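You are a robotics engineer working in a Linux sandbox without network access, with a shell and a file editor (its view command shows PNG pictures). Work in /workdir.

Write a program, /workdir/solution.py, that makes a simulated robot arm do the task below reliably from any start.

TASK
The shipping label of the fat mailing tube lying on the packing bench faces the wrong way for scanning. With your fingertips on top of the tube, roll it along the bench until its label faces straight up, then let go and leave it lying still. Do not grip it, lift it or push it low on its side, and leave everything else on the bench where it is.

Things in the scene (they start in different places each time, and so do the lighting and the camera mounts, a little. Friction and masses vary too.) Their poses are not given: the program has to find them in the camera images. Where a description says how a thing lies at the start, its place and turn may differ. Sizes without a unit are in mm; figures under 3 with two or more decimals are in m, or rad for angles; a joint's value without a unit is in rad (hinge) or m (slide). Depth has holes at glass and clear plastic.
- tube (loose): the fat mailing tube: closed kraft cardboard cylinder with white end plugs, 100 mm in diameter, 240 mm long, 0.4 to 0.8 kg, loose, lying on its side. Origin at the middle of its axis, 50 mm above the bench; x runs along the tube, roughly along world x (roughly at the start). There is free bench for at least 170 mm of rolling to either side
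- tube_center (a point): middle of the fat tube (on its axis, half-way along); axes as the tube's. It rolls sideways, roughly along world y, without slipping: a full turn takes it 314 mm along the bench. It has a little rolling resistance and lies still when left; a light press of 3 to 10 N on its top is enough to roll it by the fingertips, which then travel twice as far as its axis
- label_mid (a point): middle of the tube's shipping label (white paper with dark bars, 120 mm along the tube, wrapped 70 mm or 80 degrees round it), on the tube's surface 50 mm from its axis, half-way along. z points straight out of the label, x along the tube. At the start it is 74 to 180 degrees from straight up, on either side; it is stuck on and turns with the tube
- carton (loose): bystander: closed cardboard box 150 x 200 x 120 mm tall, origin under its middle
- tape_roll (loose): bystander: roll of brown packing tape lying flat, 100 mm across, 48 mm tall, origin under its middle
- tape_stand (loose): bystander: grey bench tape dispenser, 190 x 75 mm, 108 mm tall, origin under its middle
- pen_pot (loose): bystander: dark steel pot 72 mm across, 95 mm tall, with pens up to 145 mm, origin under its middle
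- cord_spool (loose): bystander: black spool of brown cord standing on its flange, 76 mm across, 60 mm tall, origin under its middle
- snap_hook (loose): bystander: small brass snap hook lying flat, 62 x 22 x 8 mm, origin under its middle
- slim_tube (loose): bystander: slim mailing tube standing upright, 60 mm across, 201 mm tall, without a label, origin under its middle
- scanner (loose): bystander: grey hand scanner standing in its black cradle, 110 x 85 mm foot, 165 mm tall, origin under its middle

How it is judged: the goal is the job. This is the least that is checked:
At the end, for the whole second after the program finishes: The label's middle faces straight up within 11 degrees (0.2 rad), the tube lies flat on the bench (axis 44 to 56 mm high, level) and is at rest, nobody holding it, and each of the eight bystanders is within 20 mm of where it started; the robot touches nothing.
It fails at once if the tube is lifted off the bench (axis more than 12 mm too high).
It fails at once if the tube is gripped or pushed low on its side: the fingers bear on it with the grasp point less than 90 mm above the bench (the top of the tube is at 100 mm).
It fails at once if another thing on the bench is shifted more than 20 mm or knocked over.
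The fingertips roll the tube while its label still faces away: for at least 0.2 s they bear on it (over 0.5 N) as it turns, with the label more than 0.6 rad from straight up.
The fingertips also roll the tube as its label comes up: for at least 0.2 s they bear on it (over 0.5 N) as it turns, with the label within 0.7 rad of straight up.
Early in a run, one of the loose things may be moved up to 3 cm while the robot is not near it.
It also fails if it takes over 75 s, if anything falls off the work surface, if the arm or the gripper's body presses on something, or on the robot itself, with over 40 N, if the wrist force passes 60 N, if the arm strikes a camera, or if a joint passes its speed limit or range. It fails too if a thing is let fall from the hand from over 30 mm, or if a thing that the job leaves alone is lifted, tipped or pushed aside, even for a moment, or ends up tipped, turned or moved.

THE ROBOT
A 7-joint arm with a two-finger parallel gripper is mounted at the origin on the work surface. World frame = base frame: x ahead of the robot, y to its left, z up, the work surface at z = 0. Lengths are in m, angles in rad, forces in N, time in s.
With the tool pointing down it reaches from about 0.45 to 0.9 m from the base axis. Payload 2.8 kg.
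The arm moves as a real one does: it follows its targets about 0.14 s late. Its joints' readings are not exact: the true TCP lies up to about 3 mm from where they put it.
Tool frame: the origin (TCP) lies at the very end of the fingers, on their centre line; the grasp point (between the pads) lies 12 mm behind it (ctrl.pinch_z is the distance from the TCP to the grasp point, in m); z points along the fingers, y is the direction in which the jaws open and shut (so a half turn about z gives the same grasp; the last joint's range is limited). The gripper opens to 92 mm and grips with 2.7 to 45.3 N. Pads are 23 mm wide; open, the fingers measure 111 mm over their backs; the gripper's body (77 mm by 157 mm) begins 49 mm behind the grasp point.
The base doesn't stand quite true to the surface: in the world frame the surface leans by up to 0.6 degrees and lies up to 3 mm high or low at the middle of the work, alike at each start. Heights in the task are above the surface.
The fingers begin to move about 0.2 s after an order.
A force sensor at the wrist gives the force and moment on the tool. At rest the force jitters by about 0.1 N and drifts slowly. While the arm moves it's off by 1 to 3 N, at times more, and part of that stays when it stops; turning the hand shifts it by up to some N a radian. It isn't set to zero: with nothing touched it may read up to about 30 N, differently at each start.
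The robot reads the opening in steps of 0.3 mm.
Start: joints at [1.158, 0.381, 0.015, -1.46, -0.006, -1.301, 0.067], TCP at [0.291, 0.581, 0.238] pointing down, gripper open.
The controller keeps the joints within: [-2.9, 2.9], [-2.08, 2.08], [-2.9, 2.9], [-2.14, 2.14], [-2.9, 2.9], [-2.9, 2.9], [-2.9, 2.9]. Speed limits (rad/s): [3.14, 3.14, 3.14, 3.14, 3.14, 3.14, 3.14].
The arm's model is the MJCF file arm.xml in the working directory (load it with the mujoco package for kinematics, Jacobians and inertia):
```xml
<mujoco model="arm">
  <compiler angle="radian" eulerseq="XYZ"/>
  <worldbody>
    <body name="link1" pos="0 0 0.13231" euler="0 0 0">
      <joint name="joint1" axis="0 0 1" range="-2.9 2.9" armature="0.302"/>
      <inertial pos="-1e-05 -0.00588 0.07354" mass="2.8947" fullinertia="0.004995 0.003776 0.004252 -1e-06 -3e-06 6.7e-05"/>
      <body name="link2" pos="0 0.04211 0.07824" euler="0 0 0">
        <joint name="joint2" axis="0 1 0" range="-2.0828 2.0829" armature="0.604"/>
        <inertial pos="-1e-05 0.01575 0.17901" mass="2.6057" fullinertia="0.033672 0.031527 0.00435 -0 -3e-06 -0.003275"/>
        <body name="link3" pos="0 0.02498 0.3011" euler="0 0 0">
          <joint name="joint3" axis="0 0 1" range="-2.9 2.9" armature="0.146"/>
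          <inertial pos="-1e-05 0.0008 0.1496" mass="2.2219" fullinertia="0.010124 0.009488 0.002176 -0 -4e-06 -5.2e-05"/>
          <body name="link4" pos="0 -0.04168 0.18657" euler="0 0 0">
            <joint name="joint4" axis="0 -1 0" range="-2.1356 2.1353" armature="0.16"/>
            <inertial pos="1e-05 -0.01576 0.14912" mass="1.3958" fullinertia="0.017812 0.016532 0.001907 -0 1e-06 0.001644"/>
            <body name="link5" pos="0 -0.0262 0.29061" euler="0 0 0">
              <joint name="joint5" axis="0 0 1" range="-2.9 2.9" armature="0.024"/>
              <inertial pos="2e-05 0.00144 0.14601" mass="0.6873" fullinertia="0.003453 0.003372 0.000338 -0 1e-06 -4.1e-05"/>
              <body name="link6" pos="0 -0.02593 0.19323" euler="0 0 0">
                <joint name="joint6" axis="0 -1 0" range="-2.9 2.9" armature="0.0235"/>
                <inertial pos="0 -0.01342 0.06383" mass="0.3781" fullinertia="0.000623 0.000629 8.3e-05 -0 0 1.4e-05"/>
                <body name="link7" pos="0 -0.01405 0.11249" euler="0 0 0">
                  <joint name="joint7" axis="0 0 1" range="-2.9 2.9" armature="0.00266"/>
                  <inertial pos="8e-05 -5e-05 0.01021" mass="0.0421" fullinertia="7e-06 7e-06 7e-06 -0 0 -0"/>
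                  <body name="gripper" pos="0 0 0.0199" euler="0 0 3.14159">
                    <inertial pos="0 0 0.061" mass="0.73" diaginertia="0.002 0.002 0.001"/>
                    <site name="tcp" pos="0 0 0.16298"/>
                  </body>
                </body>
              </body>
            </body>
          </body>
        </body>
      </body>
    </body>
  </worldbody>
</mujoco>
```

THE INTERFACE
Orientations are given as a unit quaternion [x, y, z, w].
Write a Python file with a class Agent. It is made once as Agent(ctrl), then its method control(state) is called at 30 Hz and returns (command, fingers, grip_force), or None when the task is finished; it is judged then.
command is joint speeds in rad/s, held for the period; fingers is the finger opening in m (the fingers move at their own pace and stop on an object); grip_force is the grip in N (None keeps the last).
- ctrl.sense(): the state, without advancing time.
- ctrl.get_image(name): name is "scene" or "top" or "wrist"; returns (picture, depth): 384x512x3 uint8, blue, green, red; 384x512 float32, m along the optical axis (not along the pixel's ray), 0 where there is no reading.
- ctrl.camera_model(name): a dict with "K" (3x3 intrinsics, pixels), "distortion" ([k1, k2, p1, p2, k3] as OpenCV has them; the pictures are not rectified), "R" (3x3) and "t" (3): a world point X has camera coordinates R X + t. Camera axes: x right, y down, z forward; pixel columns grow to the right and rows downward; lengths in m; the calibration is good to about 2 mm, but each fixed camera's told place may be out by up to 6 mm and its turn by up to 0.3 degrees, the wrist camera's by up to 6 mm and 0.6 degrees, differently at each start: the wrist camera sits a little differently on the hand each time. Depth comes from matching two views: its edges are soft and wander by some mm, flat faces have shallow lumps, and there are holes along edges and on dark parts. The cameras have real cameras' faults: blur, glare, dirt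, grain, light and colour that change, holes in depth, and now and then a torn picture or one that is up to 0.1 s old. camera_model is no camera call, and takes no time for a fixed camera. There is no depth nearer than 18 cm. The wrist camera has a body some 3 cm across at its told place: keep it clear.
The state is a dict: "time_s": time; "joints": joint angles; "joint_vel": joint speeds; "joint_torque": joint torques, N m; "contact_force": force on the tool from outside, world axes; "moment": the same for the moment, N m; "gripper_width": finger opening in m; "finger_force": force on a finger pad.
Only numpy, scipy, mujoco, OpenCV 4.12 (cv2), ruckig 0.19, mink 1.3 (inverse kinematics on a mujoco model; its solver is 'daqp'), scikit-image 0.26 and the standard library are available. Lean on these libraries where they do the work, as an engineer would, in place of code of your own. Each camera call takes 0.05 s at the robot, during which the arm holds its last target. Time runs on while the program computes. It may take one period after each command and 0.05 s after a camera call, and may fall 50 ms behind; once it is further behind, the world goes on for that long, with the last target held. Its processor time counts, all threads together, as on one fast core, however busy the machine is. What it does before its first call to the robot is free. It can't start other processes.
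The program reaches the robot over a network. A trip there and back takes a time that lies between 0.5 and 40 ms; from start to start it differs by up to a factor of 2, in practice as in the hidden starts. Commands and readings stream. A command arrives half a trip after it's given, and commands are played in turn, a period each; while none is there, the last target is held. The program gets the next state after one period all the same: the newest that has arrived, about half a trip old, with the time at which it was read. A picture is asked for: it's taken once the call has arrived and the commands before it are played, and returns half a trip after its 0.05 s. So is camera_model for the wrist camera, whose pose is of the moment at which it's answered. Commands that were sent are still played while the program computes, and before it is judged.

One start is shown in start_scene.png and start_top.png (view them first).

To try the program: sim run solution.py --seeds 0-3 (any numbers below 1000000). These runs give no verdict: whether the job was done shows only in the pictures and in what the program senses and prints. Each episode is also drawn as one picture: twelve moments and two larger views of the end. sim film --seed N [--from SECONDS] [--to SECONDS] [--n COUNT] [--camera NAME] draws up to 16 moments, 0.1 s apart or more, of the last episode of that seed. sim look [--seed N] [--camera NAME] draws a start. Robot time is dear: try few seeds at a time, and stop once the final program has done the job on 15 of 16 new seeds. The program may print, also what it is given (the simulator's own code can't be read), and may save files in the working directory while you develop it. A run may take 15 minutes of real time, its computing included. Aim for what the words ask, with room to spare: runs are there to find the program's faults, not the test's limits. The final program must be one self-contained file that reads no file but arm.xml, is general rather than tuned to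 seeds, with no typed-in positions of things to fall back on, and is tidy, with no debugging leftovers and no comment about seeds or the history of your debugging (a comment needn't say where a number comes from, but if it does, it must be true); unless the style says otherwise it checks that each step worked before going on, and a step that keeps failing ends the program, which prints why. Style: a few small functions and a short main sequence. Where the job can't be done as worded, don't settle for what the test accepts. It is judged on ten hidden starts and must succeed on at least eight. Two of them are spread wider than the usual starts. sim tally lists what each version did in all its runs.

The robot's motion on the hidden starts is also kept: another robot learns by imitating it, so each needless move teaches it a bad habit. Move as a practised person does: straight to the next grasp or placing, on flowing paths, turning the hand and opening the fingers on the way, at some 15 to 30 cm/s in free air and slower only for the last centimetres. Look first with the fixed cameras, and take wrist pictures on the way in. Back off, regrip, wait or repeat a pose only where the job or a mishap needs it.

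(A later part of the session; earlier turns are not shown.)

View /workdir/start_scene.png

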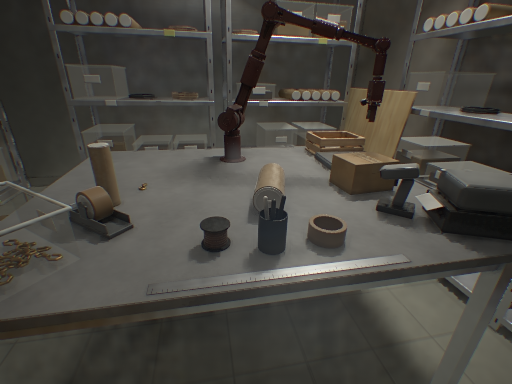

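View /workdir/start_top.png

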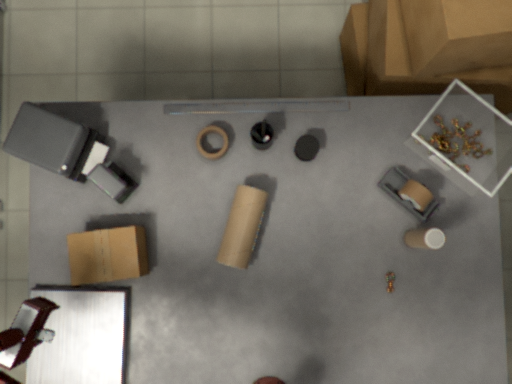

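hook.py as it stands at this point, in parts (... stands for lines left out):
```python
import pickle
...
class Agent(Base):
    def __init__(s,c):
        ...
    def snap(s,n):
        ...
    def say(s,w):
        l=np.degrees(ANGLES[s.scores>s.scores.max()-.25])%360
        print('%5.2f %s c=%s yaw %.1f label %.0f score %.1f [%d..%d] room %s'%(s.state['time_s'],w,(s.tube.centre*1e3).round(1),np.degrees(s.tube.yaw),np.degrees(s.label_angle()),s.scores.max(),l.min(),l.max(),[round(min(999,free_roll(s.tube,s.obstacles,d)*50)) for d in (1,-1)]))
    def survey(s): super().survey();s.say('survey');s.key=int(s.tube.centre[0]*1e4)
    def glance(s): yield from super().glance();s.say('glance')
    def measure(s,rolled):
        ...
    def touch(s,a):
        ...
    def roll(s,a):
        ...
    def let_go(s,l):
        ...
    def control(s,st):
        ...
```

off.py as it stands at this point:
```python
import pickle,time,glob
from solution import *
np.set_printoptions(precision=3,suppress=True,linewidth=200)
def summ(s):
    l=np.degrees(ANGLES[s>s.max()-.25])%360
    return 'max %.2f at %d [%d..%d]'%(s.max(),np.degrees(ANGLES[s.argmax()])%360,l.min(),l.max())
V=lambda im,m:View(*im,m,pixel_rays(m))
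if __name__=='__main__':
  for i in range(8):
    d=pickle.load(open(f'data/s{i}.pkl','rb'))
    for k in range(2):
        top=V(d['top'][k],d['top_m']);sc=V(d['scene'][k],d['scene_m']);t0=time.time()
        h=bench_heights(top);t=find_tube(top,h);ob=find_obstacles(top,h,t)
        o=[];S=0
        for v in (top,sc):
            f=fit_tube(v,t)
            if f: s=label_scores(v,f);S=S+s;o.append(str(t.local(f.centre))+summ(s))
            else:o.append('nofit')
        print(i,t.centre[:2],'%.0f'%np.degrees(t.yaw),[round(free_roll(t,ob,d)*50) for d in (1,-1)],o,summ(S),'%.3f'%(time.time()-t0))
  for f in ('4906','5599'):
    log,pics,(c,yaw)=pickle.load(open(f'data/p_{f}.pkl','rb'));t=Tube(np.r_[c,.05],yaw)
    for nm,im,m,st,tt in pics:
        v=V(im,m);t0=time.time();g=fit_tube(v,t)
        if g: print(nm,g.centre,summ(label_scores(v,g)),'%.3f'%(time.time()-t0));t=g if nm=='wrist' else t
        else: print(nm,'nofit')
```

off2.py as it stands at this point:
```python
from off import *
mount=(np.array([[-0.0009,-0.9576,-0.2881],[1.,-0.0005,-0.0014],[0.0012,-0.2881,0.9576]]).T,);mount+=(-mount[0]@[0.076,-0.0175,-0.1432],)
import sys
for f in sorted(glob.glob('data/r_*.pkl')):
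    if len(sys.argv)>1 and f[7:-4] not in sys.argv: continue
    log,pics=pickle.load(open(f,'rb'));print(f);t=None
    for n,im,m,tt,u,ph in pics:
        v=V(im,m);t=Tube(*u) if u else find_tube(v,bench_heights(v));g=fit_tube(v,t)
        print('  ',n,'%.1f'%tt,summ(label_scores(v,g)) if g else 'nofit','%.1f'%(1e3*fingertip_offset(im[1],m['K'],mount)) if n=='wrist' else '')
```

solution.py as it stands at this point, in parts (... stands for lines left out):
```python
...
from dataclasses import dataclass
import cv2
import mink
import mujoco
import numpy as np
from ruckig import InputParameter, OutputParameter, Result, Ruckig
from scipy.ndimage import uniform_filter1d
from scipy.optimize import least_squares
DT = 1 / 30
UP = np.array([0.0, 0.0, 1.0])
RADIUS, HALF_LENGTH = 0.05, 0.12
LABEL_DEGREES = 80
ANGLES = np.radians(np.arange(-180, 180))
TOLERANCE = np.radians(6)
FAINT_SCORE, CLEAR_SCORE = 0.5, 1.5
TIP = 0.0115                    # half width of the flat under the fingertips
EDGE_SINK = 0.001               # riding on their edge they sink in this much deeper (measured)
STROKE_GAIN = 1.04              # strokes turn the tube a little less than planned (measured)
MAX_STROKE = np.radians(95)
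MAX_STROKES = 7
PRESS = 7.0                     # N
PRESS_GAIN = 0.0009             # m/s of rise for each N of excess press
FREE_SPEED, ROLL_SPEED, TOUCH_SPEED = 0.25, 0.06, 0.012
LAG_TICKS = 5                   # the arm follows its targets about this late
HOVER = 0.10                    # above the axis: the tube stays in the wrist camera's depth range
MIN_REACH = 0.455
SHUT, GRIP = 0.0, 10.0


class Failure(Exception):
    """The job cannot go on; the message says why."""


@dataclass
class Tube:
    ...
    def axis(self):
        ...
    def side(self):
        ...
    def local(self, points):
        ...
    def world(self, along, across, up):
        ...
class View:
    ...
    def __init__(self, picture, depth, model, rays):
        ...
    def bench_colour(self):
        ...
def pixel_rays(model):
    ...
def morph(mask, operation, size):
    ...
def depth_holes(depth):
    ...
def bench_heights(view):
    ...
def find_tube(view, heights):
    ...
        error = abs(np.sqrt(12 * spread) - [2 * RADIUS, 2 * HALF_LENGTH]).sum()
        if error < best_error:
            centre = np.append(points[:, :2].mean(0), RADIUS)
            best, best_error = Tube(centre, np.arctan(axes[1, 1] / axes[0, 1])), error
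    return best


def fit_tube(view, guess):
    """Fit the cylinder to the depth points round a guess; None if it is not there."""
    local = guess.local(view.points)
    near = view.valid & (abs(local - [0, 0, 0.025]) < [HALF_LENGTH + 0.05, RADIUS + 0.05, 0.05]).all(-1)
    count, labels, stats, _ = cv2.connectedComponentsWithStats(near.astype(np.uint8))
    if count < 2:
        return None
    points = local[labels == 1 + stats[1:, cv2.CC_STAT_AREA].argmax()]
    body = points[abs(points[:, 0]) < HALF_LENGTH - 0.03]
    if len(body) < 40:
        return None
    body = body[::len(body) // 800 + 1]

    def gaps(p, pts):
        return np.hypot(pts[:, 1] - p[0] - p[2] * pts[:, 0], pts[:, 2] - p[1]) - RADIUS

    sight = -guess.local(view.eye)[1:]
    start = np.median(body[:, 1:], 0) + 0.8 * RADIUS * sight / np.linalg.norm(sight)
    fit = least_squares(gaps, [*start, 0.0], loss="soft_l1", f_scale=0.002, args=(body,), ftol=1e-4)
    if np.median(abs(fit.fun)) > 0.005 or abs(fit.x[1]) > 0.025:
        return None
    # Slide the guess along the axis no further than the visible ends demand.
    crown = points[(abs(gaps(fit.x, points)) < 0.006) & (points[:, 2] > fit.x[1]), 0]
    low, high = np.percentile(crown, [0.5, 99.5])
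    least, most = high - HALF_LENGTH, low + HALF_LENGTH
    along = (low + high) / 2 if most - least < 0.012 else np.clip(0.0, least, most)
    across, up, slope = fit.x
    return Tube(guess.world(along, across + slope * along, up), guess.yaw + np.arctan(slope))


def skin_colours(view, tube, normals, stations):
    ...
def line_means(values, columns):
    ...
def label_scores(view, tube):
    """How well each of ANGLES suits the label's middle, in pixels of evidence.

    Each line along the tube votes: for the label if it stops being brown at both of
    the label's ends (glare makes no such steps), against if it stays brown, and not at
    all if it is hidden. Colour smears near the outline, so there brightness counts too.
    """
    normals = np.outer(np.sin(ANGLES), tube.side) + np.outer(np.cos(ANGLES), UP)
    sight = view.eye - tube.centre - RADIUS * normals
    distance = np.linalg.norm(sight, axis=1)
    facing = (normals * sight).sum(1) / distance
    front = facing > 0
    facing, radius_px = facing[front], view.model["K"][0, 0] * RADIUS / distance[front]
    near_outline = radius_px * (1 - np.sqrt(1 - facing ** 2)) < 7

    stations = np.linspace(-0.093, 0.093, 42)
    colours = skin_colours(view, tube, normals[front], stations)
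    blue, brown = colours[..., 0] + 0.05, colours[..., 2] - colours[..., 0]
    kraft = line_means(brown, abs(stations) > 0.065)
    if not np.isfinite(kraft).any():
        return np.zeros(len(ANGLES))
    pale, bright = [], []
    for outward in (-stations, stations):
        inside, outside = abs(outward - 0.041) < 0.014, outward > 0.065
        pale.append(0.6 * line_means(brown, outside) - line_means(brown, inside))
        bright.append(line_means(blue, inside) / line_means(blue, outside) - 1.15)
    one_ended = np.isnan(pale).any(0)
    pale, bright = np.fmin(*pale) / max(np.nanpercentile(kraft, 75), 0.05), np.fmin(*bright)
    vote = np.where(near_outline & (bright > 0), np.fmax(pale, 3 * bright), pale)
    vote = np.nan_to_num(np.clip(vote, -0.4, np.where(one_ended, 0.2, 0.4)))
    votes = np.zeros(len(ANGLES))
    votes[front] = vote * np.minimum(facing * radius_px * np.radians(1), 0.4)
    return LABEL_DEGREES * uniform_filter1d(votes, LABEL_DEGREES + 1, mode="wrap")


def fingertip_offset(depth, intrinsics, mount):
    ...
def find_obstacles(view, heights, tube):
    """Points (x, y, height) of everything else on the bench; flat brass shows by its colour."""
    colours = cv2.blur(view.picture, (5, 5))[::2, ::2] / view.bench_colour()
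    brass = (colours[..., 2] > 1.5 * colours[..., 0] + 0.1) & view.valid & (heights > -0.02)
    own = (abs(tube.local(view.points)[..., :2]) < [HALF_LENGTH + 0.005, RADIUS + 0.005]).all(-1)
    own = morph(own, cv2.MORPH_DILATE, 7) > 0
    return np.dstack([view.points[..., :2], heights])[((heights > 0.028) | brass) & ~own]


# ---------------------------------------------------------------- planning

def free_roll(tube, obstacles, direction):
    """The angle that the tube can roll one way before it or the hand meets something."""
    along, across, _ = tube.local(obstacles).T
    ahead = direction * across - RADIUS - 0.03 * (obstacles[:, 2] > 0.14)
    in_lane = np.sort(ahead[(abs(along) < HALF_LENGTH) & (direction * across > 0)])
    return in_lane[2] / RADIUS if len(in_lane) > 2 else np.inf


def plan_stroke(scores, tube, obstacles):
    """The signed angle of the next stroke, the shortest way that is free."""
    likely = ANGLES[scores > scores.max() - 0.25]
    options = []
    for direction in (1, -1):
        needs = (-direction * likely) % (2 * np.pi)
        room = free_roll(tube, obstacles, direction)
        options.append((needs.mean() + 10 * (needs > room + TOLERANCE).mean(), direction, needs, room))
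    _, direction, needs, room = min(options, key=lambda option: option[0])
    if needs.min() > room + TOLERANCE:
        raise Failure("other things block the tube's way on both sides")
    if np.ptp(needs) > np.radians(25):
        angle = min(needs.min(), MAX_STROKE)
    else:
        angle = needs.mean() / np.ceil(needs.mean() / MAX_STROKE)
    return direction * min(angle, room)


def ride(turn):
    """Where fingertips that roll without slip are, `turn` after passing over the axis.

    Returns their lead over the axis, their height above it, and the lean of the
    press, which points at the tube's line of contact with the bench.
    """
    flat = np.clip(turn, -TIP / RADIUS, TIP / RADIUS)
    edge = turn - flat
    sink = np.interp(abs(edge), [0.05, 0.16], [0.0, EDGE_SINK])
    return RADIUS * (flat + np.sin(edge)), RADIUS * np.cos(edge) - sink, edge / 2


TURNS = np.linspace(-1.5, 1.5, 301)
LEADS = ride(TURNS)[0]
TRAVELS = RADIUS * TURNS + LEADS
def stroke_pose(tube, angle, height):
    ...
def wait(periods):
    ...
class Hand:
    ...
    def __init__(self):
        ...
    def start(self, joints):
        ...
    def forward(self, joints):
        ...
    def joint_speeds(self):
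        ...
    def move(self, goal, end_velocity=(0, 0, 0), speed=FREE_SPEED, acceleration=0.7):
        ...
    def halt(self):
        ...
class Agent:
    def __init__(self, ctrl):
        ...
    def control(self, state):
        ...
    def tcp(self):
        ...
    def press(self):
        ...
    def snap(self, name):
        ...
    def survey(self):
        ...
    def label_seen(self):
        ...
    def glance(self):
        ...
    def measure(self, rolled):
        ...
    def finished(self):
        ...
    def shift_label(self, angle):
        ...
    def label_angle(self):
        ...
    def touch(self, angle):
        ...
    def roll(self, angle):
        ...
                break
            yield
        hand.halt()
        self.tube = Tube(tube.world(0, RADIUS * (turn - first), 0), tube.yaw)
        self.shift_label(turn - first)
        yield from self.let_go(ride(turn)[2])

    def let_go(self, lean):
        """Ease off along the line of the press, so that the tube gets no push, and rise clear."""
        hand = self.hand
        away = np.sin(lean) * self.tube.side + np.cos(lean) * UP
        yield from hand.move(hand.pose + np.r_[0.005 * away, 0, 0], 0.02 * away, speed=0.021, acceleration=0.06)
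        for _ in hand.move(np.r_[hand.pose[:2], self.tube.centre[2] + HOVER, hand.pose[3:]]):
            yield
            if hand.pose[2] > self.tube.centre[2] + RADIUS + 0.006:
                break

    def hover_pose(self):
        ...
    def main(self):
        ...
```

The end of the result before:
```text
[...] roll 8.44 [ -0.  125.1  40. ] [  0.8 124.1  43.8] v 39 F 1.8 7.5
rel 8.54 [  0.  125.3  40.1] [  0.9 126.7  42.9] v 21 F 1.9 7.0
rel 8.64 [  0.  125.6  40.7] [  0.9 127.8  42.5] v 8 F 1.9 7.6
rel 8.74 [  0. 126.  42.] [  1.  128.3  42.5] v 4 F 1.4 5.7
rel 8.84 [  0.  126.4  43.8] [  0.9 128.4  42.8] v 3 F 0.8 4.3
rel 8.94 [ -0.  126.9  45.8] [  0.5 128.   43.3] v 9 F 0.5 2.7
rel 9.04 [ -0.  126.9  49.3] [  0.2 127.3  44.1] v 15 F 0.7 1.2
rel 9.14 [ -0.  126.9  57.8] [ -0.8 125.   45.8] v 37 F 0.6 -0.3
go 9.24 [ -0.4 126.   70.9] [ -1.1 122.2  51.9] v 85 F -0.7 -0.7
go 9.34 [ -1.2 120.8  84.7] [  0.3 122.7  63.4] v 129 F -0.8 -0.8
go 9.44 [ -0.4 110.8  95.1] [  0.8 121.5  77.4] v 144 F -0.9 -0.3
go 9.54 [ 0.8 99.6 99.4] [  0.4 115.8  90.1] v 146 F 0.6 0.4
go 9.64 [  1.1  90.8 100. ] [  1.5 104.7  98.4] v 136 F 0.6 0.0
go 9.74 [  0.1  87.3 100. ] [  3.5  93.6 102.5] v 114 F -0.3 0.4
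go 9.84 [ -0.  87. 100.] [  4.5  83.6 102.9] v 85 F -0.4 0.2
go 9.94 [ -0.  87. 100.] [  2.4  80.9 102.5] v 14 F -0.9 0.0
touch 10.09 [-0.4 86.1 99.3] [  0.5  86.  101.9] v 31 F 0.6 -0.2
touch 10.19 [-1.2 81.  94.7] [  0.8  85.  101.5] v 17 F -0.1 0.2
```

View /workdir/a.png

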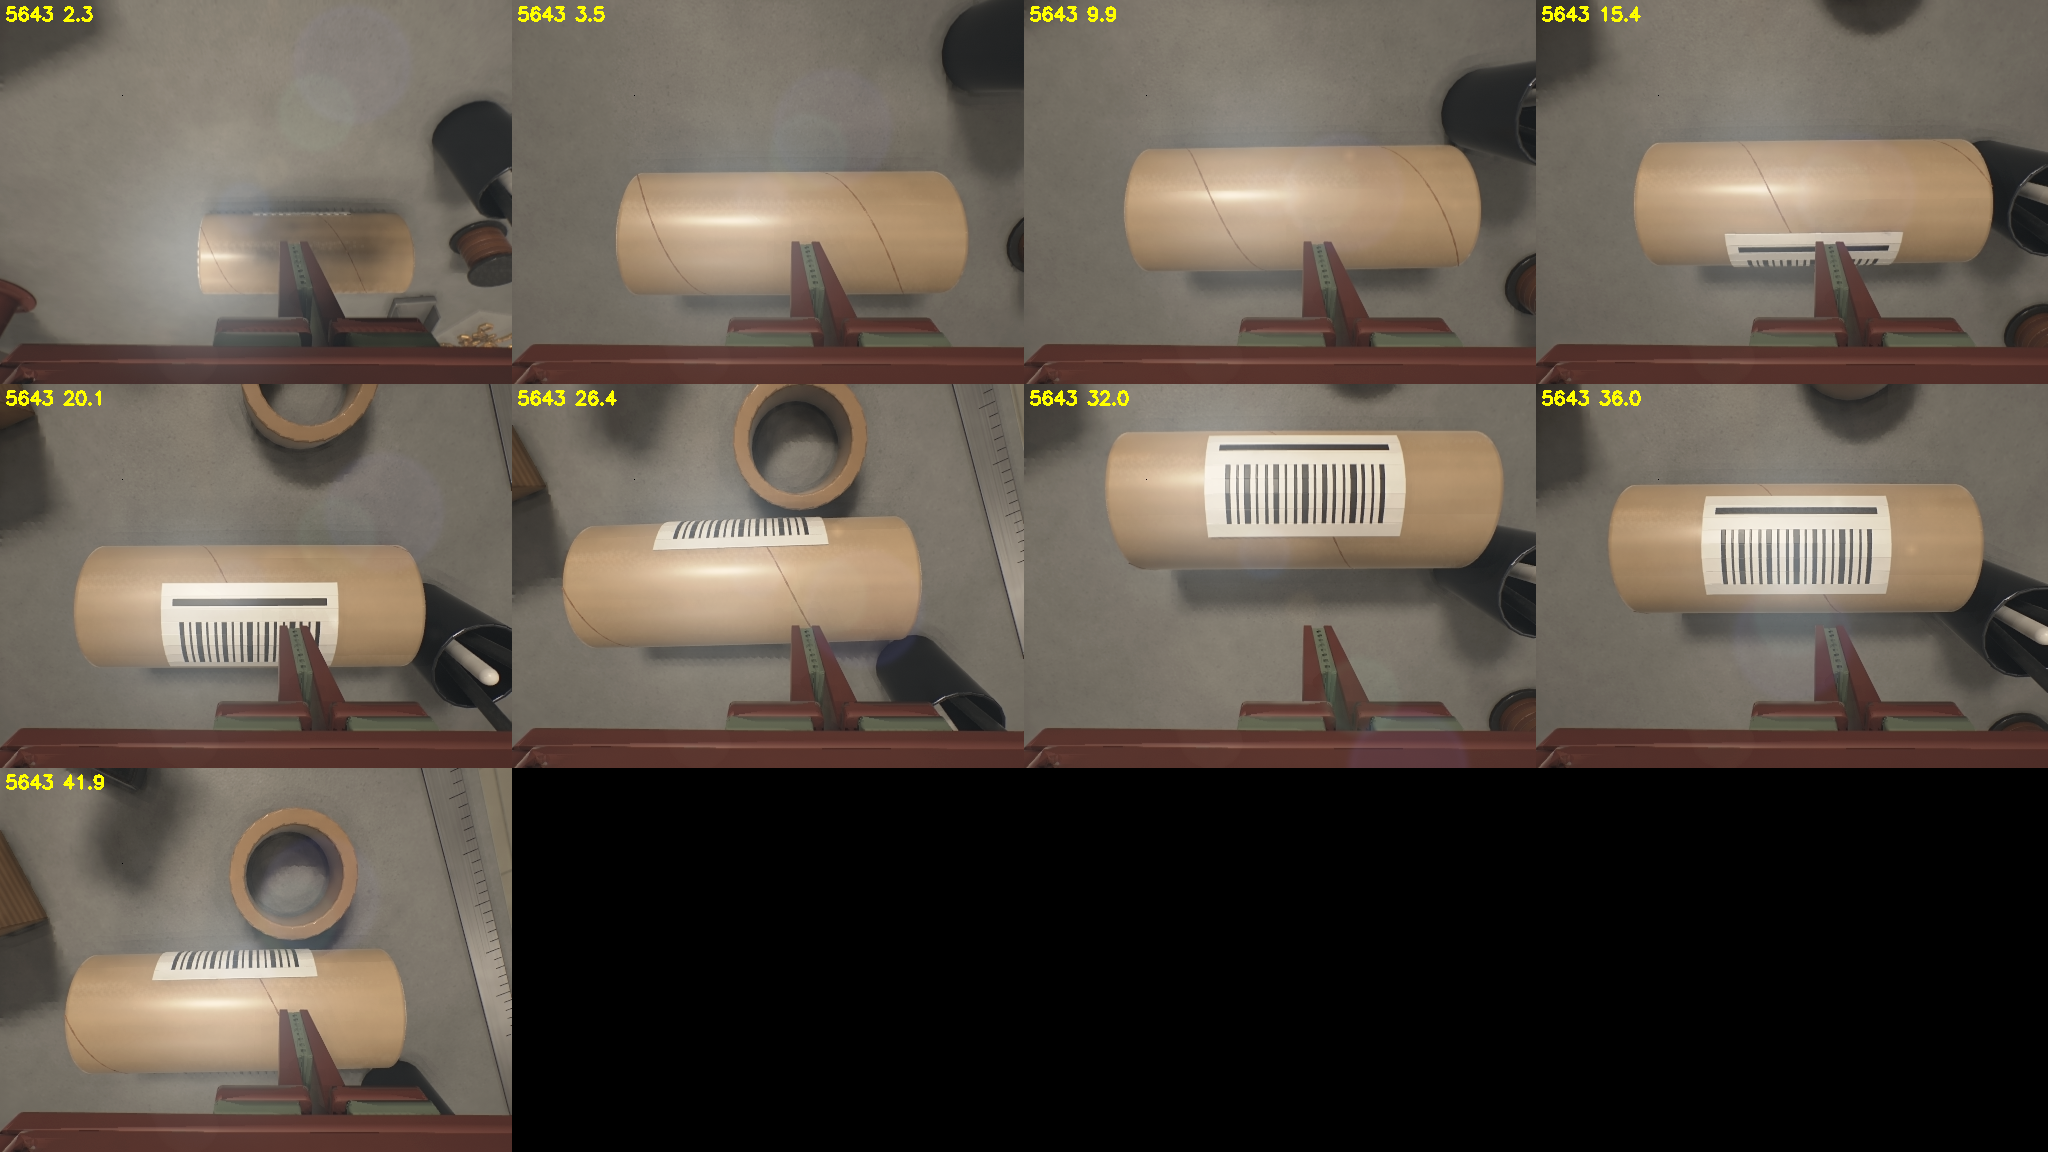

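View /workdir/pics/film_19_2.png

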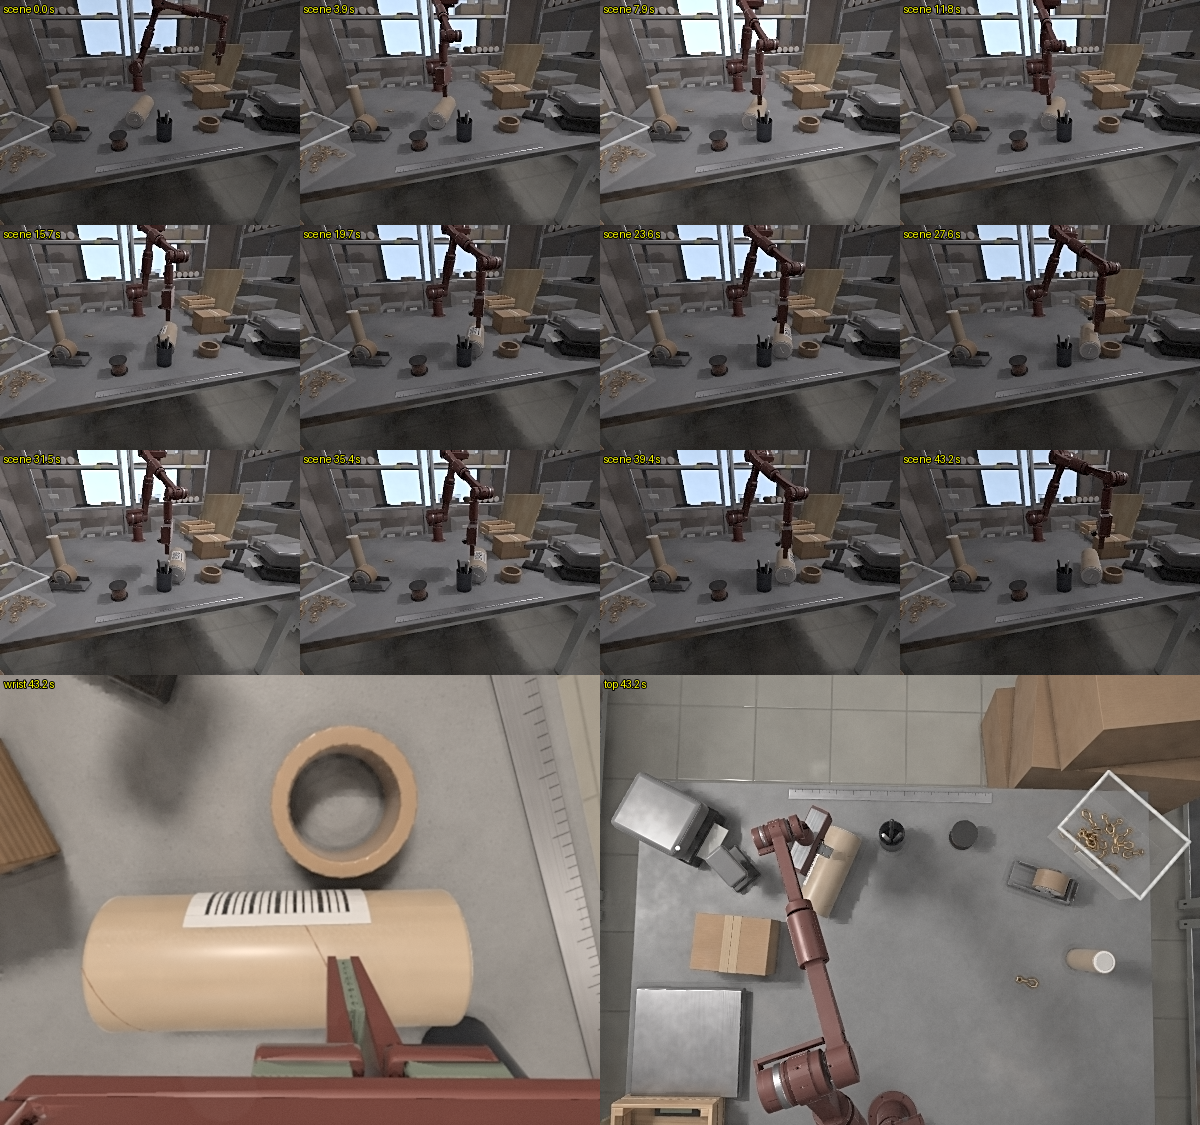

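```bash
cd /workdir; cat > rel.py <<'E'
from off import *
import sys
for f in sorted(glob.glob('data/r_*.pkl')):
    if len(sys.argv)>1 and f[7:-4] not in sys.argv: continue
    log,pics=pickle.load(open(f,'rb'))
    for k in range(1,len(log)):
        if log[k][0]=='rel' and log[k-1][0]=='roll':
            T=Tube(*log[k][6]);j=k
            while log[j][0]!='touch' and j<len(log)-1 and (log[j][4][2]-log[j][5]>.8 or j<k+5): j+=1
            y=lambda i:T.local(log[i][3])[1]*1e3
            i0=k
            while log[i0-1][0]=='roll':i0-=1
            sg=np.sign(y(k)-y(i0));pk=max(sg*y(i) for i in range(k,j+1))
            print(f[7:-4],'yaw %3.0f travel %4.0f F %.1f ticks %d dz_cmd %.1f  peak-cmd %.1f back %.1f v_break %.0f'%(np.degrees(T.yaw),y(k)-y(i0),log[k+4][4][2]-log[k][5],j-k,1e3*(log[j-5][2][2]-log[k][2][2]),pk-sg*T.local(log[k][2][:3])[1]*1e3,sg*y(j)-pk,sg*(y(j+1)-y(j-2))*10),np.array([sg*y(i)-pk for i in range(k,k+24,3)]).round(1))
E
python rel.py; python - <<'E'
from off import *
log,pics=pickle.load(open('data/r_5643.pkl','rb'))
v=V(*pics[0][1:3]);h=bench_heights(v);t=find_tube(v,h);ob=find_obstacles(v,h,t)
for T in (t,Tube(*pics[3][4]),Tube(*pics[4][4])):
    L=T.local(ob);k=(L[:,1]>0)&(L[:,1]<.25)&(L[:,0]>0);print(np.sort(L[k,0])[:8]*1e3)
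for i in (2,3,4,5):
    v=V(*pics[i][1:3]);T=Tube(*pics[4][4]);L=T.local(v.points[v.valid]);k=(L[:,1]>.05)&(L[:,1]<.25)&(L[:,0]>.1)&(L[:,2]>-.02)&(L[:,0]<.2)
    print(i,np.sort(L[k,0])[:200:20]*1e3)
cv2.imwrite('a.png',np.hstack([cv2.resize(x,None,fx=5,fy=5,interpolation=0) for x in (pics[0][1][0][110:270,220:340],cv2.applyColorMap(np.clip((1.56-pics[0][1][1][110:270,220:340])/.16*255,0,255).astype('u1'),cv2.COLORMAP_TURBO),pics[2][1][0][160:320,190:420])]))
E
```

View /workdir/a.png

```text
4097 yaw   2 travel  154 F 3.4 ticks 15 dz_cmd 3.8  peak-cmd -1.7 back 0.0 v_break 0 [-1.2 -0.6 -0.4 -0.4 -0.2  0.  -0.3 -1.2]
4539 yaw -38 travel  169 F 6.1 ticks 17 dz_cmd 5.2  peak-cmd 3.5 back -3.5 v_break -18 [-2.7 -0.9 -0.2 -0.1 -1.4 -2.4 -4.3 -6.2]
4539 yaw -37 travel   33 F 6.8 ticks 13 dz_cmd 2.5  peak-cmd -1.3 back -1.2 v_break -4 [-2.3 -0.4  0.  -0.4 -1.2 -1.7 -2.1 -1.8]
4560 yaw  16 travel -119 F 6.1 ticks 17 dz_cmd 5.2  peak-cmd 5.1 back -1.8 v_break -5 [-1.9 -0.4 -0.1 -0.1 -0.8 -1.5 -2.  -2.2]
4560 yaw  15 travel -124 F 6.9 ticks 17 dz_cmd 5.2  peak-cmd 5.4 back -1.9 v_break -8 [-2.  -0.5 -0.1 -0.1 -1.  -1.4 -2.2 -2.8]
4605 yaw   4 travel  -95 F 5.2 ticks 18 dz_cmd 5.9  peak-cmd 4.9 back -1.9 v_break -1 [-2.2 -0.3 -0.1 -0.1 -0.3 -1.7 -1.9 -1.9]
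4605 yaw   3 travel  -90 F 5.9 ticks 16 dz_cmd 4.5  peak-cmd 5.1 back -1.0 v_break -5 [-1.5 -0.3 -0.  -0.2 -0.3 -0.8 -1.2 -1.4]
4900 yaw   8 travel -141 F 5.2 ticks 22 dz_cmd 5.2  peak-cmd 5.7 back -2.1 v_break -4 [-1.9 -0.7 -0.3 -0.2  0.  -0.7 -1.6 -2. ]
4900 yaw   7 travel -140 F 5.6 ticks 22 dz_cmd 5.2  peak-cmd 5.1 back -1.5 v_break -3 [-1.5 -0.5 -0.2 -0.2  0.  -0.6 -1.2 -1.4]
5047 yaw  33 travel  126 F 2.4 ticks 9 dz_cmd 0.7  peak-cmd -1.1 back -1.9 v_break -13 [-0.7  0.  -0.6 -1.9 -1.8 -1.  -0.7 -0.6]
5047 yaw  33 travel  139 F 2.2 ticks 9 dz_cmd 0.7  peak-cmd -1.3 back -0.7 v_break -3 [-0.5 -0.  -0.4 -0.7 -0.9 -0.9 -1.1 -1.3]
5475 yaw -20 travel  169 F 7.6 ticks 17 dz_cmd 5.2  peak-cmd 3.2 back -1.7 v_break -18 [-2.4 -0.9 -0.2 -0.  -0.3 -0.7 -2.5 -5.5]
5475 yaw -19 travel  148 F 4.7 ticks 16 dz_cmd 4.5  peak-cmd -0.2 back -2.5 v_break -7 [-2.9 -0.7  0.  -0.7 -1.8 -2.2 -2.9 -3.4]
5475 yaw -19 travel   26 F 6.6 ticks 14 dz_cmd 3.2  peak-cmd -1.1 back -1.8 v_break -17 [-3.  -0.9 -0.  -0.1 -0.8 -2.5 -2.6 -2.2]
5475 yaw -19 travel   11 F 7.5 ticks 15 dz_cmd 3.8  peak-cmd -1.4 back -1.3 v_break -4 [-1.4 -0.2  0.  -0.2 -0.9 -1.3 -2.5 -2.6]
5573 yaw   2 travel -100 F 3.3 ticks 14 dz_cmd 3.2  peak-cmd 3.4 back -0.1 v_break -1 [-1.3 -0.3 -0.  -0.  -0.  -0.1 -0.2  0. ]
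5573 yaw   1 travel  -99 F 5.1 ticks 16 dz_cmd 4.5  peak-cmd 3.4 back -0.3 v_break -2 [-1.1 -0.1 -0.  -0.1 -0.2 -0.3 -0.6 -0.8]
5609 yaw  -3 travel  141 F 2.8 ticks 17 dz_cmd 2.0  peak-cmd -1.9 back -0.7 v_break -2 [-1.3 -0.3 -0.  -0.2 -0.4 -0.5 -0.8 -1.1]
5643 yaw -25 travel  169 F 6.1 ticks 18 dz_cmd 5.8  peak-cmd 2.9 back -3.4 v_break -27 [-2.3 -0.7 -0.1  0.  -0.5 -1.3 -3.4 -5.7]
5643 yaw -25 travel  146 F 2.7 ticks 13 dz_cmd 2.5  peak-cmd -0.2 back -0.9 v_break -6 [-2.3 -0.  -0.  -0.2 -0.7 -1.3 -2.1 -3.3]
5643 yaw -25 travel   85 F 5.5 ticks 17 dz_cmd 5.2  peak-cmd 1.0 back -2.9 v_break -0 [-1.3 -0.6 -0.1 -0.2 -1.8 -3.4 -3.4 -4.6]
5643 yaw -25 travel  161 F 6.4 ticks 18 dz_cmd 5.8  peak-cmd 2.8 back -2.4 v_break -15 [-1.8 -0.5 -0.1 -0.  -0.5 -1.1 -2.4 -4.1]
5643 yaw -24 travel -158 F 4.6 ticks 16 dz_cmd 4.5  peak-cmd 7.8 back -7.0 v_break -20 [-0.3 -0.6 -2.4 -4.  -4.2 -6.2 -6.9 -6.4]
5643 yaw -24 travel  -35 F 1.6 ticks 8 dz_cmd 0.5  peak-cmd 3.2 back -0.5 v_break -7 [-1.9 -0.3 -0.1 -0.8 -0.4  0.2  0.7  0.7]
5643 yaw -24 travel  148 F 6.8 ticks 17 dz_cmd 5.2  peak-cmd 2.0 back -2.1 v_break -16 [-1.8 -0.5 -0.  -0.  -0.3 -1.1 -2.7 -5. ]
5884 yaw  16 travel  108 F 3.1 ticks 14 dz_cmd 3.2  peak-cmd -2.6 back 0.0 v_break 0 [-0.7 -0.1 -0.1 -0.1 -0.  -0.  -0.3 -1. ]
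5884 yaw  16 travel  127 F 4.3 ticks 15 dz_cmd 3.8  peak-cmd -2.0 back -0.8 v_break -1 [-0.8 -0.1 -0.  -0.  -0.5 -0.8 -1.  -1.3]
[270.151 271.228 274.074 277.37  278.006 279.863 283.331 285.719]
[267.921 274.689 280.024 282.393 289.057 289.653]
[]
2 [131.558 132.223 132.453 132.645 132.813 132.959 133.111 133.293 133.427 133.561]
3 [131.975 132.884 133.074 133.23  133.368 133.487 133.553 133.652 133.721 133.78 ]
4 [132.185 132.844 133.049 133.231 133.303 133.393 133.458 133.552 133.686 133.795]
5 [100.028 100.636 101.362 101.969 102.484 103.023 103.643 104.399 105.011 105.823]
```

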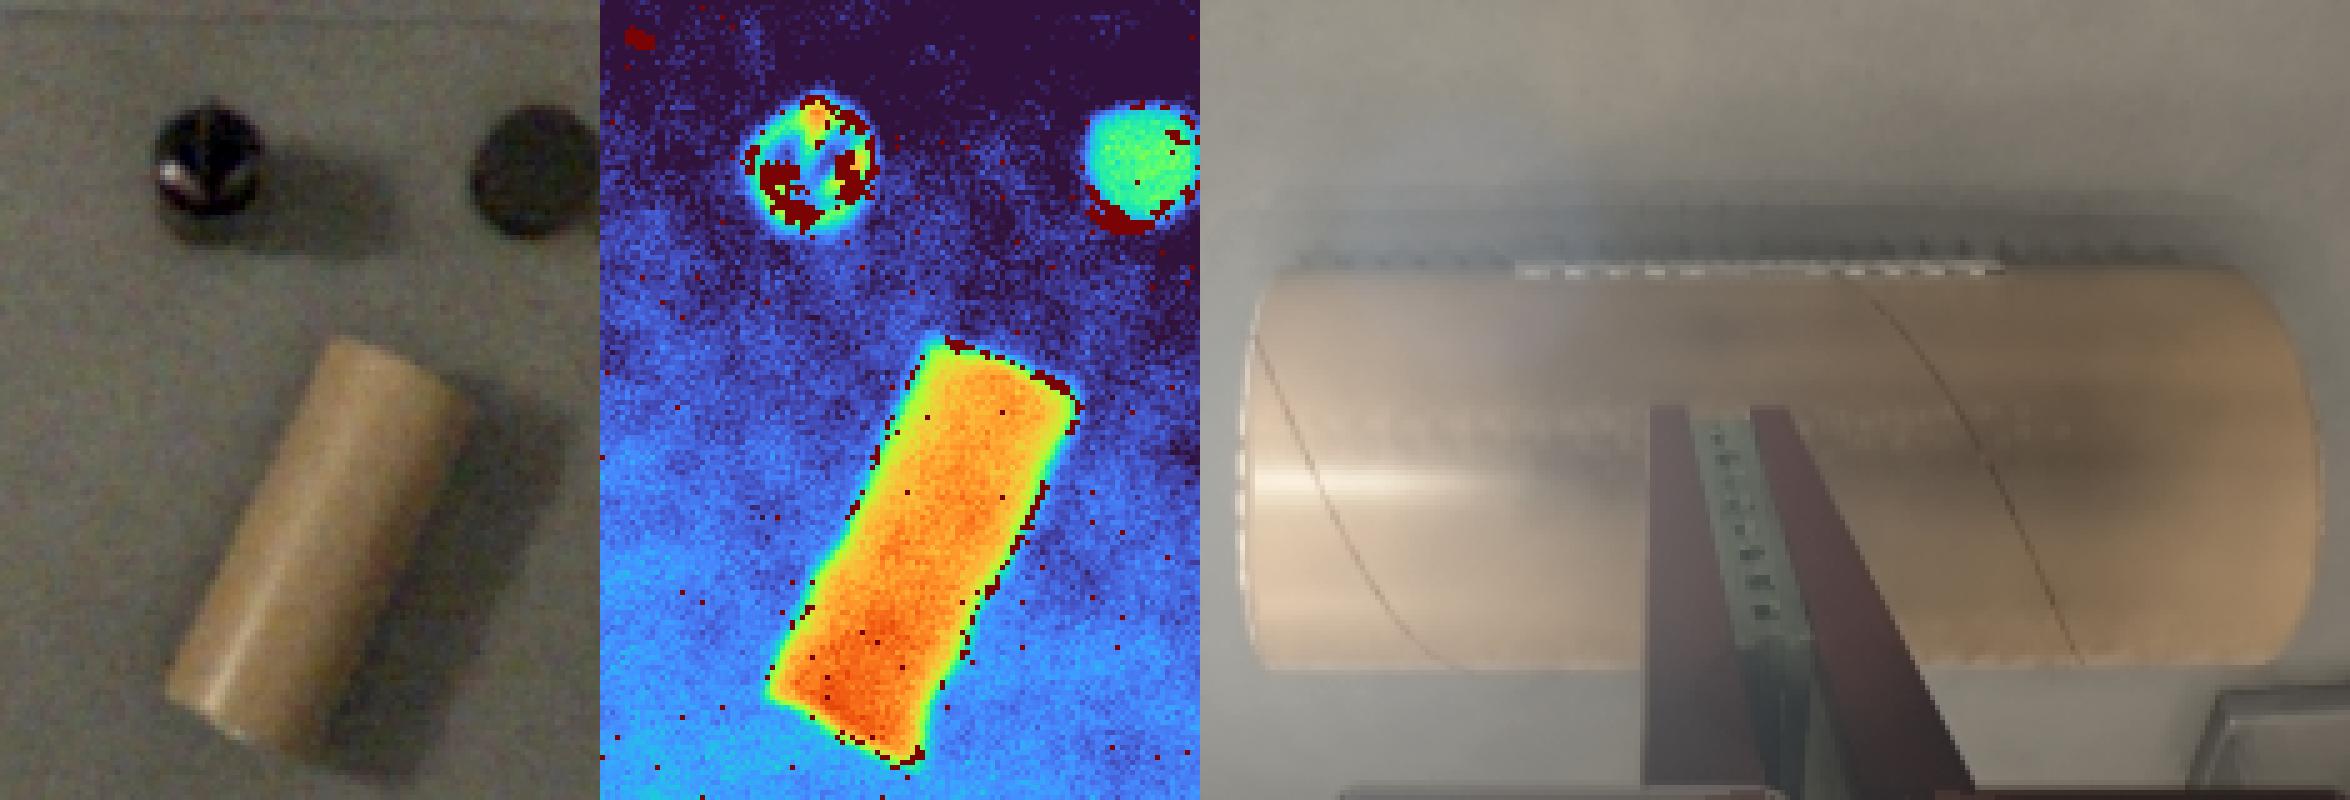

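```bash
cd /workdir; python - <<'E'
s=open('solution.py').read()
def rep(a,b):
    global s
    assert s.count(a)==1,a
    s=s.replace(a,b)
a=s.index('    # Slide the guess along');b=s.index('    across, up, slope = fit.x')
s=s[:a]+'''    along = axial_shift(points[(abs(gaps(fit.x, points)) < 0.006) & (points[:, 2] > fit.x[1]), 0])
'''+s[b:]
rep('''def fit_tube(''','''def axial_shift(stations):
    """The shift along the axis at which a tube's length covers the most of the points.

    If an end is out of sight many shifts do, and the smallest is taken.
    """
    shifts = np.linspace(-0.05, 0.05, 101)
    stations = np.sort(stations)
    covered = np.searchsorted(stations, shifts + HALF_LENGTH) - np.searchsorted(stations, shifts - HALF_LENGTH)
    good = shifts[covered >= 0.995 * covered.max()]
    return good.mean() if np.ptp(good) < 0.015 else good[abs(good).argmin()]


def fit_tube(''')
rep("own = morph(own, cv2","own = morph(own & view.valid, cv2")
rep('''    vote = np.where(near_outline & (bright > 0), np.fmax(pale, 3 * bright), pale)
    vote = np.nan_to_num(np.clip(vote, -0.4, np.where(one_ended, 0.2, 0.4)))
''','''    vote = np.clip(pale, -0.4, 0.4)
    vote = np.where(near_outline & (bright > 0), np.clip(3 * bright, vote, 1.0), vote)
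    vote = np.nan_to_num(np.where(one_ended, np.minimum(vote, 0.2), vote))
''')
a=s.index('def free_roll');b=s.index('    if np.ptp(needs)')
s=s[:a]+'''def free_roll(tube, obstacles, direction, margin):
    """The angle that the tube, longer by a margin, can roll before it or the hand meets something."""
    along, across, _ = tube.local(obstacles).T
    ahead = direction * across - RADIUS - 0.03 * (obstacles[:, 2] > 0.14) - margin
    in_lane = np.sort(ahead[(abs(along) < HALF_LENGTH + margin) & (direction * across > RADIUS / 2)])
    return in_lane[2] / RADIUS if len(in_lane) > 2 else np.inf


def plan_stroke(scores, tube, obstacles):
    """The signed angle of the next stroke: the short way round, unless that is tight."""
    belief = np.exp((scores - scores.max()) / 0.08)
    belief /= belief.sum()

    def cost(direction):
        needs = (-direction * ANGLES) % (2 * np.pi)
        blocked = sum(needs > free_roll(tube, obstacles, direction, margin) for margin in MARGINS)
        return belief @ (needs + 3.0 * blocked)

    direction = min((1, -1), key=cost)
    needs = (-direction * ANGLES[belief > 0.05 * belief.max()]) % (2 * np.pi)
    room = free_roll(tube, obstacles, direction, min(MARGINS))
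    if needs.min() > room + TOLERANCE:
        raise Failure("other things block the tube's way on both sides")
'''+s[b:]
rep("        angle = min(needs.min(), MAX_STROKE)\n","        angle = min(needs.min(), MAX_STROKE)\n")
rep("MIN_REACH = 0.455\n","MIN_REACH = 0.455\nMARGINS = (-0.008, 0.0, 0.008)  # the cameras disagree by about this much\n")
a=s.index('        """Ease off along');b=s.index('        for _ in hand.move(np.r_[hand.pose[:2], self.tube.centre[2] + HOVER, hand.pose[3:]]):\n            yield\n')
s=s[:a]+'''        """Ease off slowly, or the arm springs back and sets the tube rolling; then rise clear."""
        hand = self.hand
        away = np.sin(slope) * self.tube.side + np.cos(slope) * UP
        hand.velocity[:3] = RELEASE_SPEED * away
        for period in range(round(0.007 / RELEASE_SPEED / DT)):
            if period > 2 * LAG_TICKS and self.press() < 1.2:
                break
            hand.pose += hand.velocity * DT
            yield
'''+s[b:]
rep("def let_go(self, lean)","def let_go(self, slope)")
rep("- sink, edge / 2","- sink, edge")
rep('''    Returns their lead over the axis, their height above it, and the lean of the
    press, which points at the tube's line of contact with the bench.
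''','''    Returns their lead over the axis, their height above it, and the tube's slope there.
''')
rep("FREE_SPEED, ROLL_SPEED, TOUCH_SPEED = 0.25, 0.06, 0.012","FREE_SPEED, ROLL_SPEED, TOUCH_SPEED, RELEASE_SPEED = 0.25, 0.06, 0.012, 0.009")
open('solution.py','w').write(s)
E
sed -i 's/free_roll(s.tube,s.obstacles,d)/free_roll(s.tube,s.obstacles,d,.008)/' hook.py;sed -i 's/free_roll(t,ob,d)/free_roll(t,ob,d,.008)/' off.py
sed -i "s/summ(label_scores(v,g)) if g/summ(label_scores(v,g))+str((t.local(g.centre)*1e3).round(1)) if g/" off2.py
OMP_NUM_THREADS=1 python off2.py; python off.py | head -16; python v5.py; python -c "
import cv2;cv2.imwrite('a.png',cv2.imread('a.png')[768:968])"
```

View /workdir/a.png

```text
data/r_4097.pkl
   top 0.0 max 1.34 at 272 [269..275][ 1.  -2.8  9.1] 
   scene 0.0 max 0.34 at 273 [266..286][16.5  2.2  0.9] 
   wrist 3.7 max 1.17 at 272 [270..275][22.  -5.8  8. ] 1.0
   wrist 10.0 max 6.58 at 357 [355..359][ 0.5 -0.3  0.2] 0.7
   wrist 10.3 max 6.39 at 357 [355..359][ 0.  -0.1 -0.1] 0.7
data/r_4539.pkl
   top 0.0 max 1.83 at 84 [66..91][-21.   -4.4   1. ] 
   scene 0.0 max 0.00 at 181 [143..314][-12.5  -6.    0.7] 
   wrist 3.7 max 0.00 at 180 [114..262][-13.5  -0.4   2.5] 3.4
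   wrist 9.4 max 10.05 at 340 [338..342][ -0.  -11.1  -0.1] 4.2
   wrist 13.0 max 13.17 at 356 [355..359][ 0.  -2.2  0.2] 3.7
   wrist 13.3 max 13.22 at 356 [355..359][-0.5  0.2 -0.1] 3.9
data/r_4560.pkl
   top 0.0 max 0.00 at 127 [108..252][ 1.  -0.3  4.7] 
   scene 0.0 max 0.01 at 53 [35..216][-11.    2.4   1.1] 
   wrist 1.9 max 4.23 at 131 [123..135][11.   2.5  2.6] 1.2
   wrist 3.1 max 0.75 at 130 [124..133][ 1.  -0.1  5.1] 0.7
   wrist 8.7 max 11.52 at 67 [65..69][-1.5  3.6  0.6] 0.7
   wrist 14.1 max 12.42 at 1 [0..2][-0.5  2.4  1.8] 0.2
   wrist 14.4 max 12.43 at 1 [0..2][-0.5  0.9 -0.3] 1.2
data/r_4605.pkl
   top 0.0 max 2.45 at 89 [86..93][ 6.  -0.5  6.7] 
   scene 0.0 max 0.00 at 180 [57..231][14.  -1.1 -4. ] 
   wrist 2.7 max 3.35 at 102 [99..106][19.   2.5  4.2] 2.2
   wrist 7.8 max 10.90 at 47 [46..49][-3.   2.2  0.8] 2.2
   wrist 12.7 max 11.57 at 358 [356..359][-1.5 -0.2  1. ] 1.5
   wrist 13.0 max 11.56 at 358 [356..359][-0.5  0.2 -0.1] 1.7
data/r_4900.pkl
   top 0.0 max 0.00 at 180 [108..257][ 3. -2.  1.] 
   scene 0.0 max 0.00 at 180 [62..240][18.5 -3.2  9. ] 
   wrist 2.1 max 0.52 at 160 [150..166][-0.  -6.4 -1.2] 0.0
   wrist 3.3 max 0.00 at 180 [129..296][23.5 -6.9 -0.6] -2.7
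   wrist 9.1 max 6.16 at 80 [78..82][-1.   6.1  0.5] -3.2
   wrist 14.6 max 12.25 at 2 [1..4][-1.   3.1  1.3] -2.7
data/r_5047.pkl
   top 0.0 max 0.00 at 128 [107..258][-1.5 -1.3  3. ] 
   scene 0.0 max 1.14 at 210 [207..218][11.   3.7  5.7] 
   wrist 3.1 max 0.00 at 128 [115..263][-0.5  2.1  5. ] -0.2
   wrist 8.7 max 3.59 at 278 [276..280][ 0.5 -2.6 -0.2] 0.2
   wrist 14.4 max 8.48 at 357 [355..359][-0.  -0.9  0.8] 0.2
data/r_5475.pkl
   top 0.0 max 0.00 at 131 [107..257][ 1.  -0.3 -4.9] 
   scene 0.0 max 0.00 at 180 [113..291][5.5 2.6 0.4] 
   wrist 2.3 max 0.00 at 180 [159..310][-6.5 -6.3  2.3] 1.2
   wrist 3.7 max 0.00 at 180 [113..265][2.  1.7 1.9] 1.7
   wrist 10.0 max 0.09 at 269 [125..275][ 0.5 -9.5 -0.9] 2.2
   wrist 15.7 max 9.70 at 343 [342..345][ 0.  -5.1  0.2] 2.2
   wrist 19.2 max 12.37 at 353 [351..354][ 0.5 -5.5  0.1] 2.2
   wrist 22.5 max 12.57 at 358 [0..359][-0.5 -1.5  0.2] 1.7
   wrist 22.8 max 12.49 at 358 [0..359][ 0.5  0.1 -0.1] 1.7
data/r_5573.pkl
   top 0.0 max 0.14 at 112 [107..253][ 0.5 -2.8  6.6] 
   scene 0.0 max 0.00 at 111 [68..266][-1.5 -5.3 11.2] 
   wrist 2.4 max 6.55 at 115 [112..117][-4.  -7.8  6.1] 0.0
   wrist 3.6 max 3.10 at 114 [112..116][  2.5 -17.7   6.5] 3.7
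   wrist 9.0 max 11.05 at 56 [54..57][-1.5  1.6  0.7] 3.7
   wrist 14.3 max 11.45 at 1 [0..3][-2.   0.8  1.1] 4.2
data/r_5609.pkl
   top 0.0 max 3.07 at 275 [272..277][2.5 2.8 5.5] 
   scene 0.0 max 2.38 at 276 [274..281][ 4.5 -0.8  1.6] 
   wrist 2.8 max 3.52 at 277 [274..280][3.5 4.9 0.8] -4.7
   wrist 8.6 max 7.84 at 357 [356..359][-0.5 -1.4  0.2] -4.7
data/r_5643.pkl
   top 0.0 max 0.00 at 180 [113..258][-0.5 -1.3  5.8] 
   scene 0.0 max 0.00 at 180 [127..302][-0.5 -3.4  0.4] 
   wrist 2.3 max 0.33 at 158 [152..169][ 3.  10.1  3.2] 4.2
   wrist 3.5 max 0.20 at 283 [124..290][ 0.5 -0.1  3.7] 3.7
   wrist 9.9 max 0.24 at 124 [117..272][  0.5 -15.4  -0.8] 3.7
   wrist 15.4 max 8.11 at 316 [314..321][-0.5 -7.7 -0.1] 3.7
   wrist 20.1 max 9.05 at 0 [0..359][-19.5  -2.5  -0.1] 4.2
   wrist 26.4 max 7.09 at 85 [82..87][-31.5  -4.   -1.3] 3.7
   wrist 32.0 max 12.27 at 18 [18..20][ 0.5 22.8  1.3] 3.2
   wrist 36.0 max 12.55 at 14 [14..17][-12.5  14.3   0.2] 3.2
   wrist 41.9 max 6.74 at 91 [87..93][-29.5  -5.4  -1.6] 3.7
data/r_5884.pkl
   top 0.0 max 0.00 at 180 [101..254][-0.5  2.9  8.5] 
   scene 0.0 max 0.66 at 223 [213..230][ 7.5 -6.9 -3.4] 
   wrist 2.5 max 0.00 at 132 [119..268][-2.  -9.5  2.5] 2.5
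   wrist 8.1 max 3.31 at 284 [281..287][-0.   0.  -0.4] 1.7
   wrist 13.9 max 8.10 at 355 [353..356][-0.5 -1.4  0.8] 2.7
0 [ 0.557 -0.106] 2 [415, 169] ['[ 0.    -0.003  0.007]max 0.14 at 112 [107..253]', '[ 0.005 -0.005  0.011]max 0.00 at 111 [80..261]'] max 0.14 at 112 [107..245] 0.071
0 [ 0.558 -0.108] 3 [420, 216] ['[-0.003 -0.002  0.006]max 0.14 at 113 [102..254]', '[ 0.001 -0.004  0.011]max 0.00 at 180 [78..262]'] max 0.14 at 113 [102..247] 0.065
1 [0.588 0.173] 16 [129, 60] ['[-0.     0.003  0.008]max 0.00 at 180 [101..254]', '[ 0.006 -0.007 -0.004]max 0.67 at 223 [213..231]'] max 0.67 at 223 [213..231] 0.059
1 [0.586 0.173] 17 [128, 67] ['[0.    0.002 0.008]max 0.00 at 180 [103..256]', '[ 0.011 -0.008 -0.003]max 0.65 at 222 [212..228]'] max 0.65 at 222 [212..228] 0.059
2 [ 0.564 -0.055] -25 [267, 288] ['[-0.001 -0.001  0.006]max 0.00 at 180 [113..258]', '[ 0.001 -0.003  0.   ]max 0.00 at 180 [126..301]'] max 0.00 at 180 [127..258] 0.059
2 [ 0.564 -0.055] -26 [267, 289] ['[-0.001 -0.001  0.007]max 0.00 at 131 [110..254]', '[-0.001 -0.003  0.   ]max 0.00 at 159 [127..302]'] max 0.00 at 159 [127..254] 0.045
3 [ 0.41  -0.123] 1 [435, 211] ['[ 0.001 -0.003  0.009]max 1.34 at 272 [269..275]', '[0.009 0.003 0.001]max 0.41 at 273 [265..286]'] max 1.75 at 272 [269..275] 0.060
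3 [ 0.413 -0.122] 1 [436, 213] ['[-0.002 -0.004  0.008]max 1.58 at 273 [270..276]', '[0.008 0.001 0.001]max 0.44 at 273 [267..286]'] max 2.02 at 273 [270..276] 0.059
4 [ 0.49  -0.032] 8 [351, 282] ['[ 0.003 -0.002  0.001]max 0.00 at 180 [108..257]', '[ 0.014 -0.004  0.008]max 0.00 at 92 [63..242]'] max 0.00 at 180 [108..241] 0.056
4 [ 0.492 -0.032] 7 [353, 286] ['[ 0.001 -0.     0.001]max 0.00 at 130 [106..255]', '[ 0.012 -0.004  0.008]max 0.00 at 180 [64..243]'] max 0.00 at 130 [106..241] 0.056
5 [0.561 0.096] -2 [182, 398] ['[0.002 0.003 0.006]max 3.07 at 275 [272..277]', '[ 0.007 -0.     0.002]max 2.39 at 275 [273..280]'] max 5.46 at 275 [274..276] 0.056
5 [0.56  0.096] -2 [183, 397] ['[0.003 0.003 0.006]max 3.19 at 276 [273..278]', '[0.009 0.    0.001]max 1.96 at 275 [272..280]'] max 5.13 at 275 [274..277] 0.053
6 [ 0.488 -0.019] 15 [332, 341] ['[-0.001 -0.     0.009]max 5.71 at 74 [70..77]', '[0.005 0.004 0.002]max 0.00 at 79 [53..223]'] max 5.70 at 75 [70..77] 0.060
6 [ 0.485 -0.02 ] 15 [337, 343] ['[-0.001 -0.001  0.008]max 5.52 at 76 [72..79]', '[0.008 0.004 0.002]max 0.00 at 79 [53..228]'] max 5.52 at 76 [72..79] 0.056
7 [0.505 0.031] 32 [286, 223] ['[-0.001 -0.001  0.003]max 0.00 at 128 [107..258]', '[0.01  0.003 0.006]max 1.22 at 211 [207..219]'] max 1.22 at 211 [207..219] 0.058
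7 [0.504 0.032] 33 [284, 222] ['[-0.002 -0.001  0.002]max 0.00 at 180 [107..256]', '[0.011 0.002 0.007]max 1.11 at 208 [205..216]'] max 1.11 at 208 [205..216] 0.059
```

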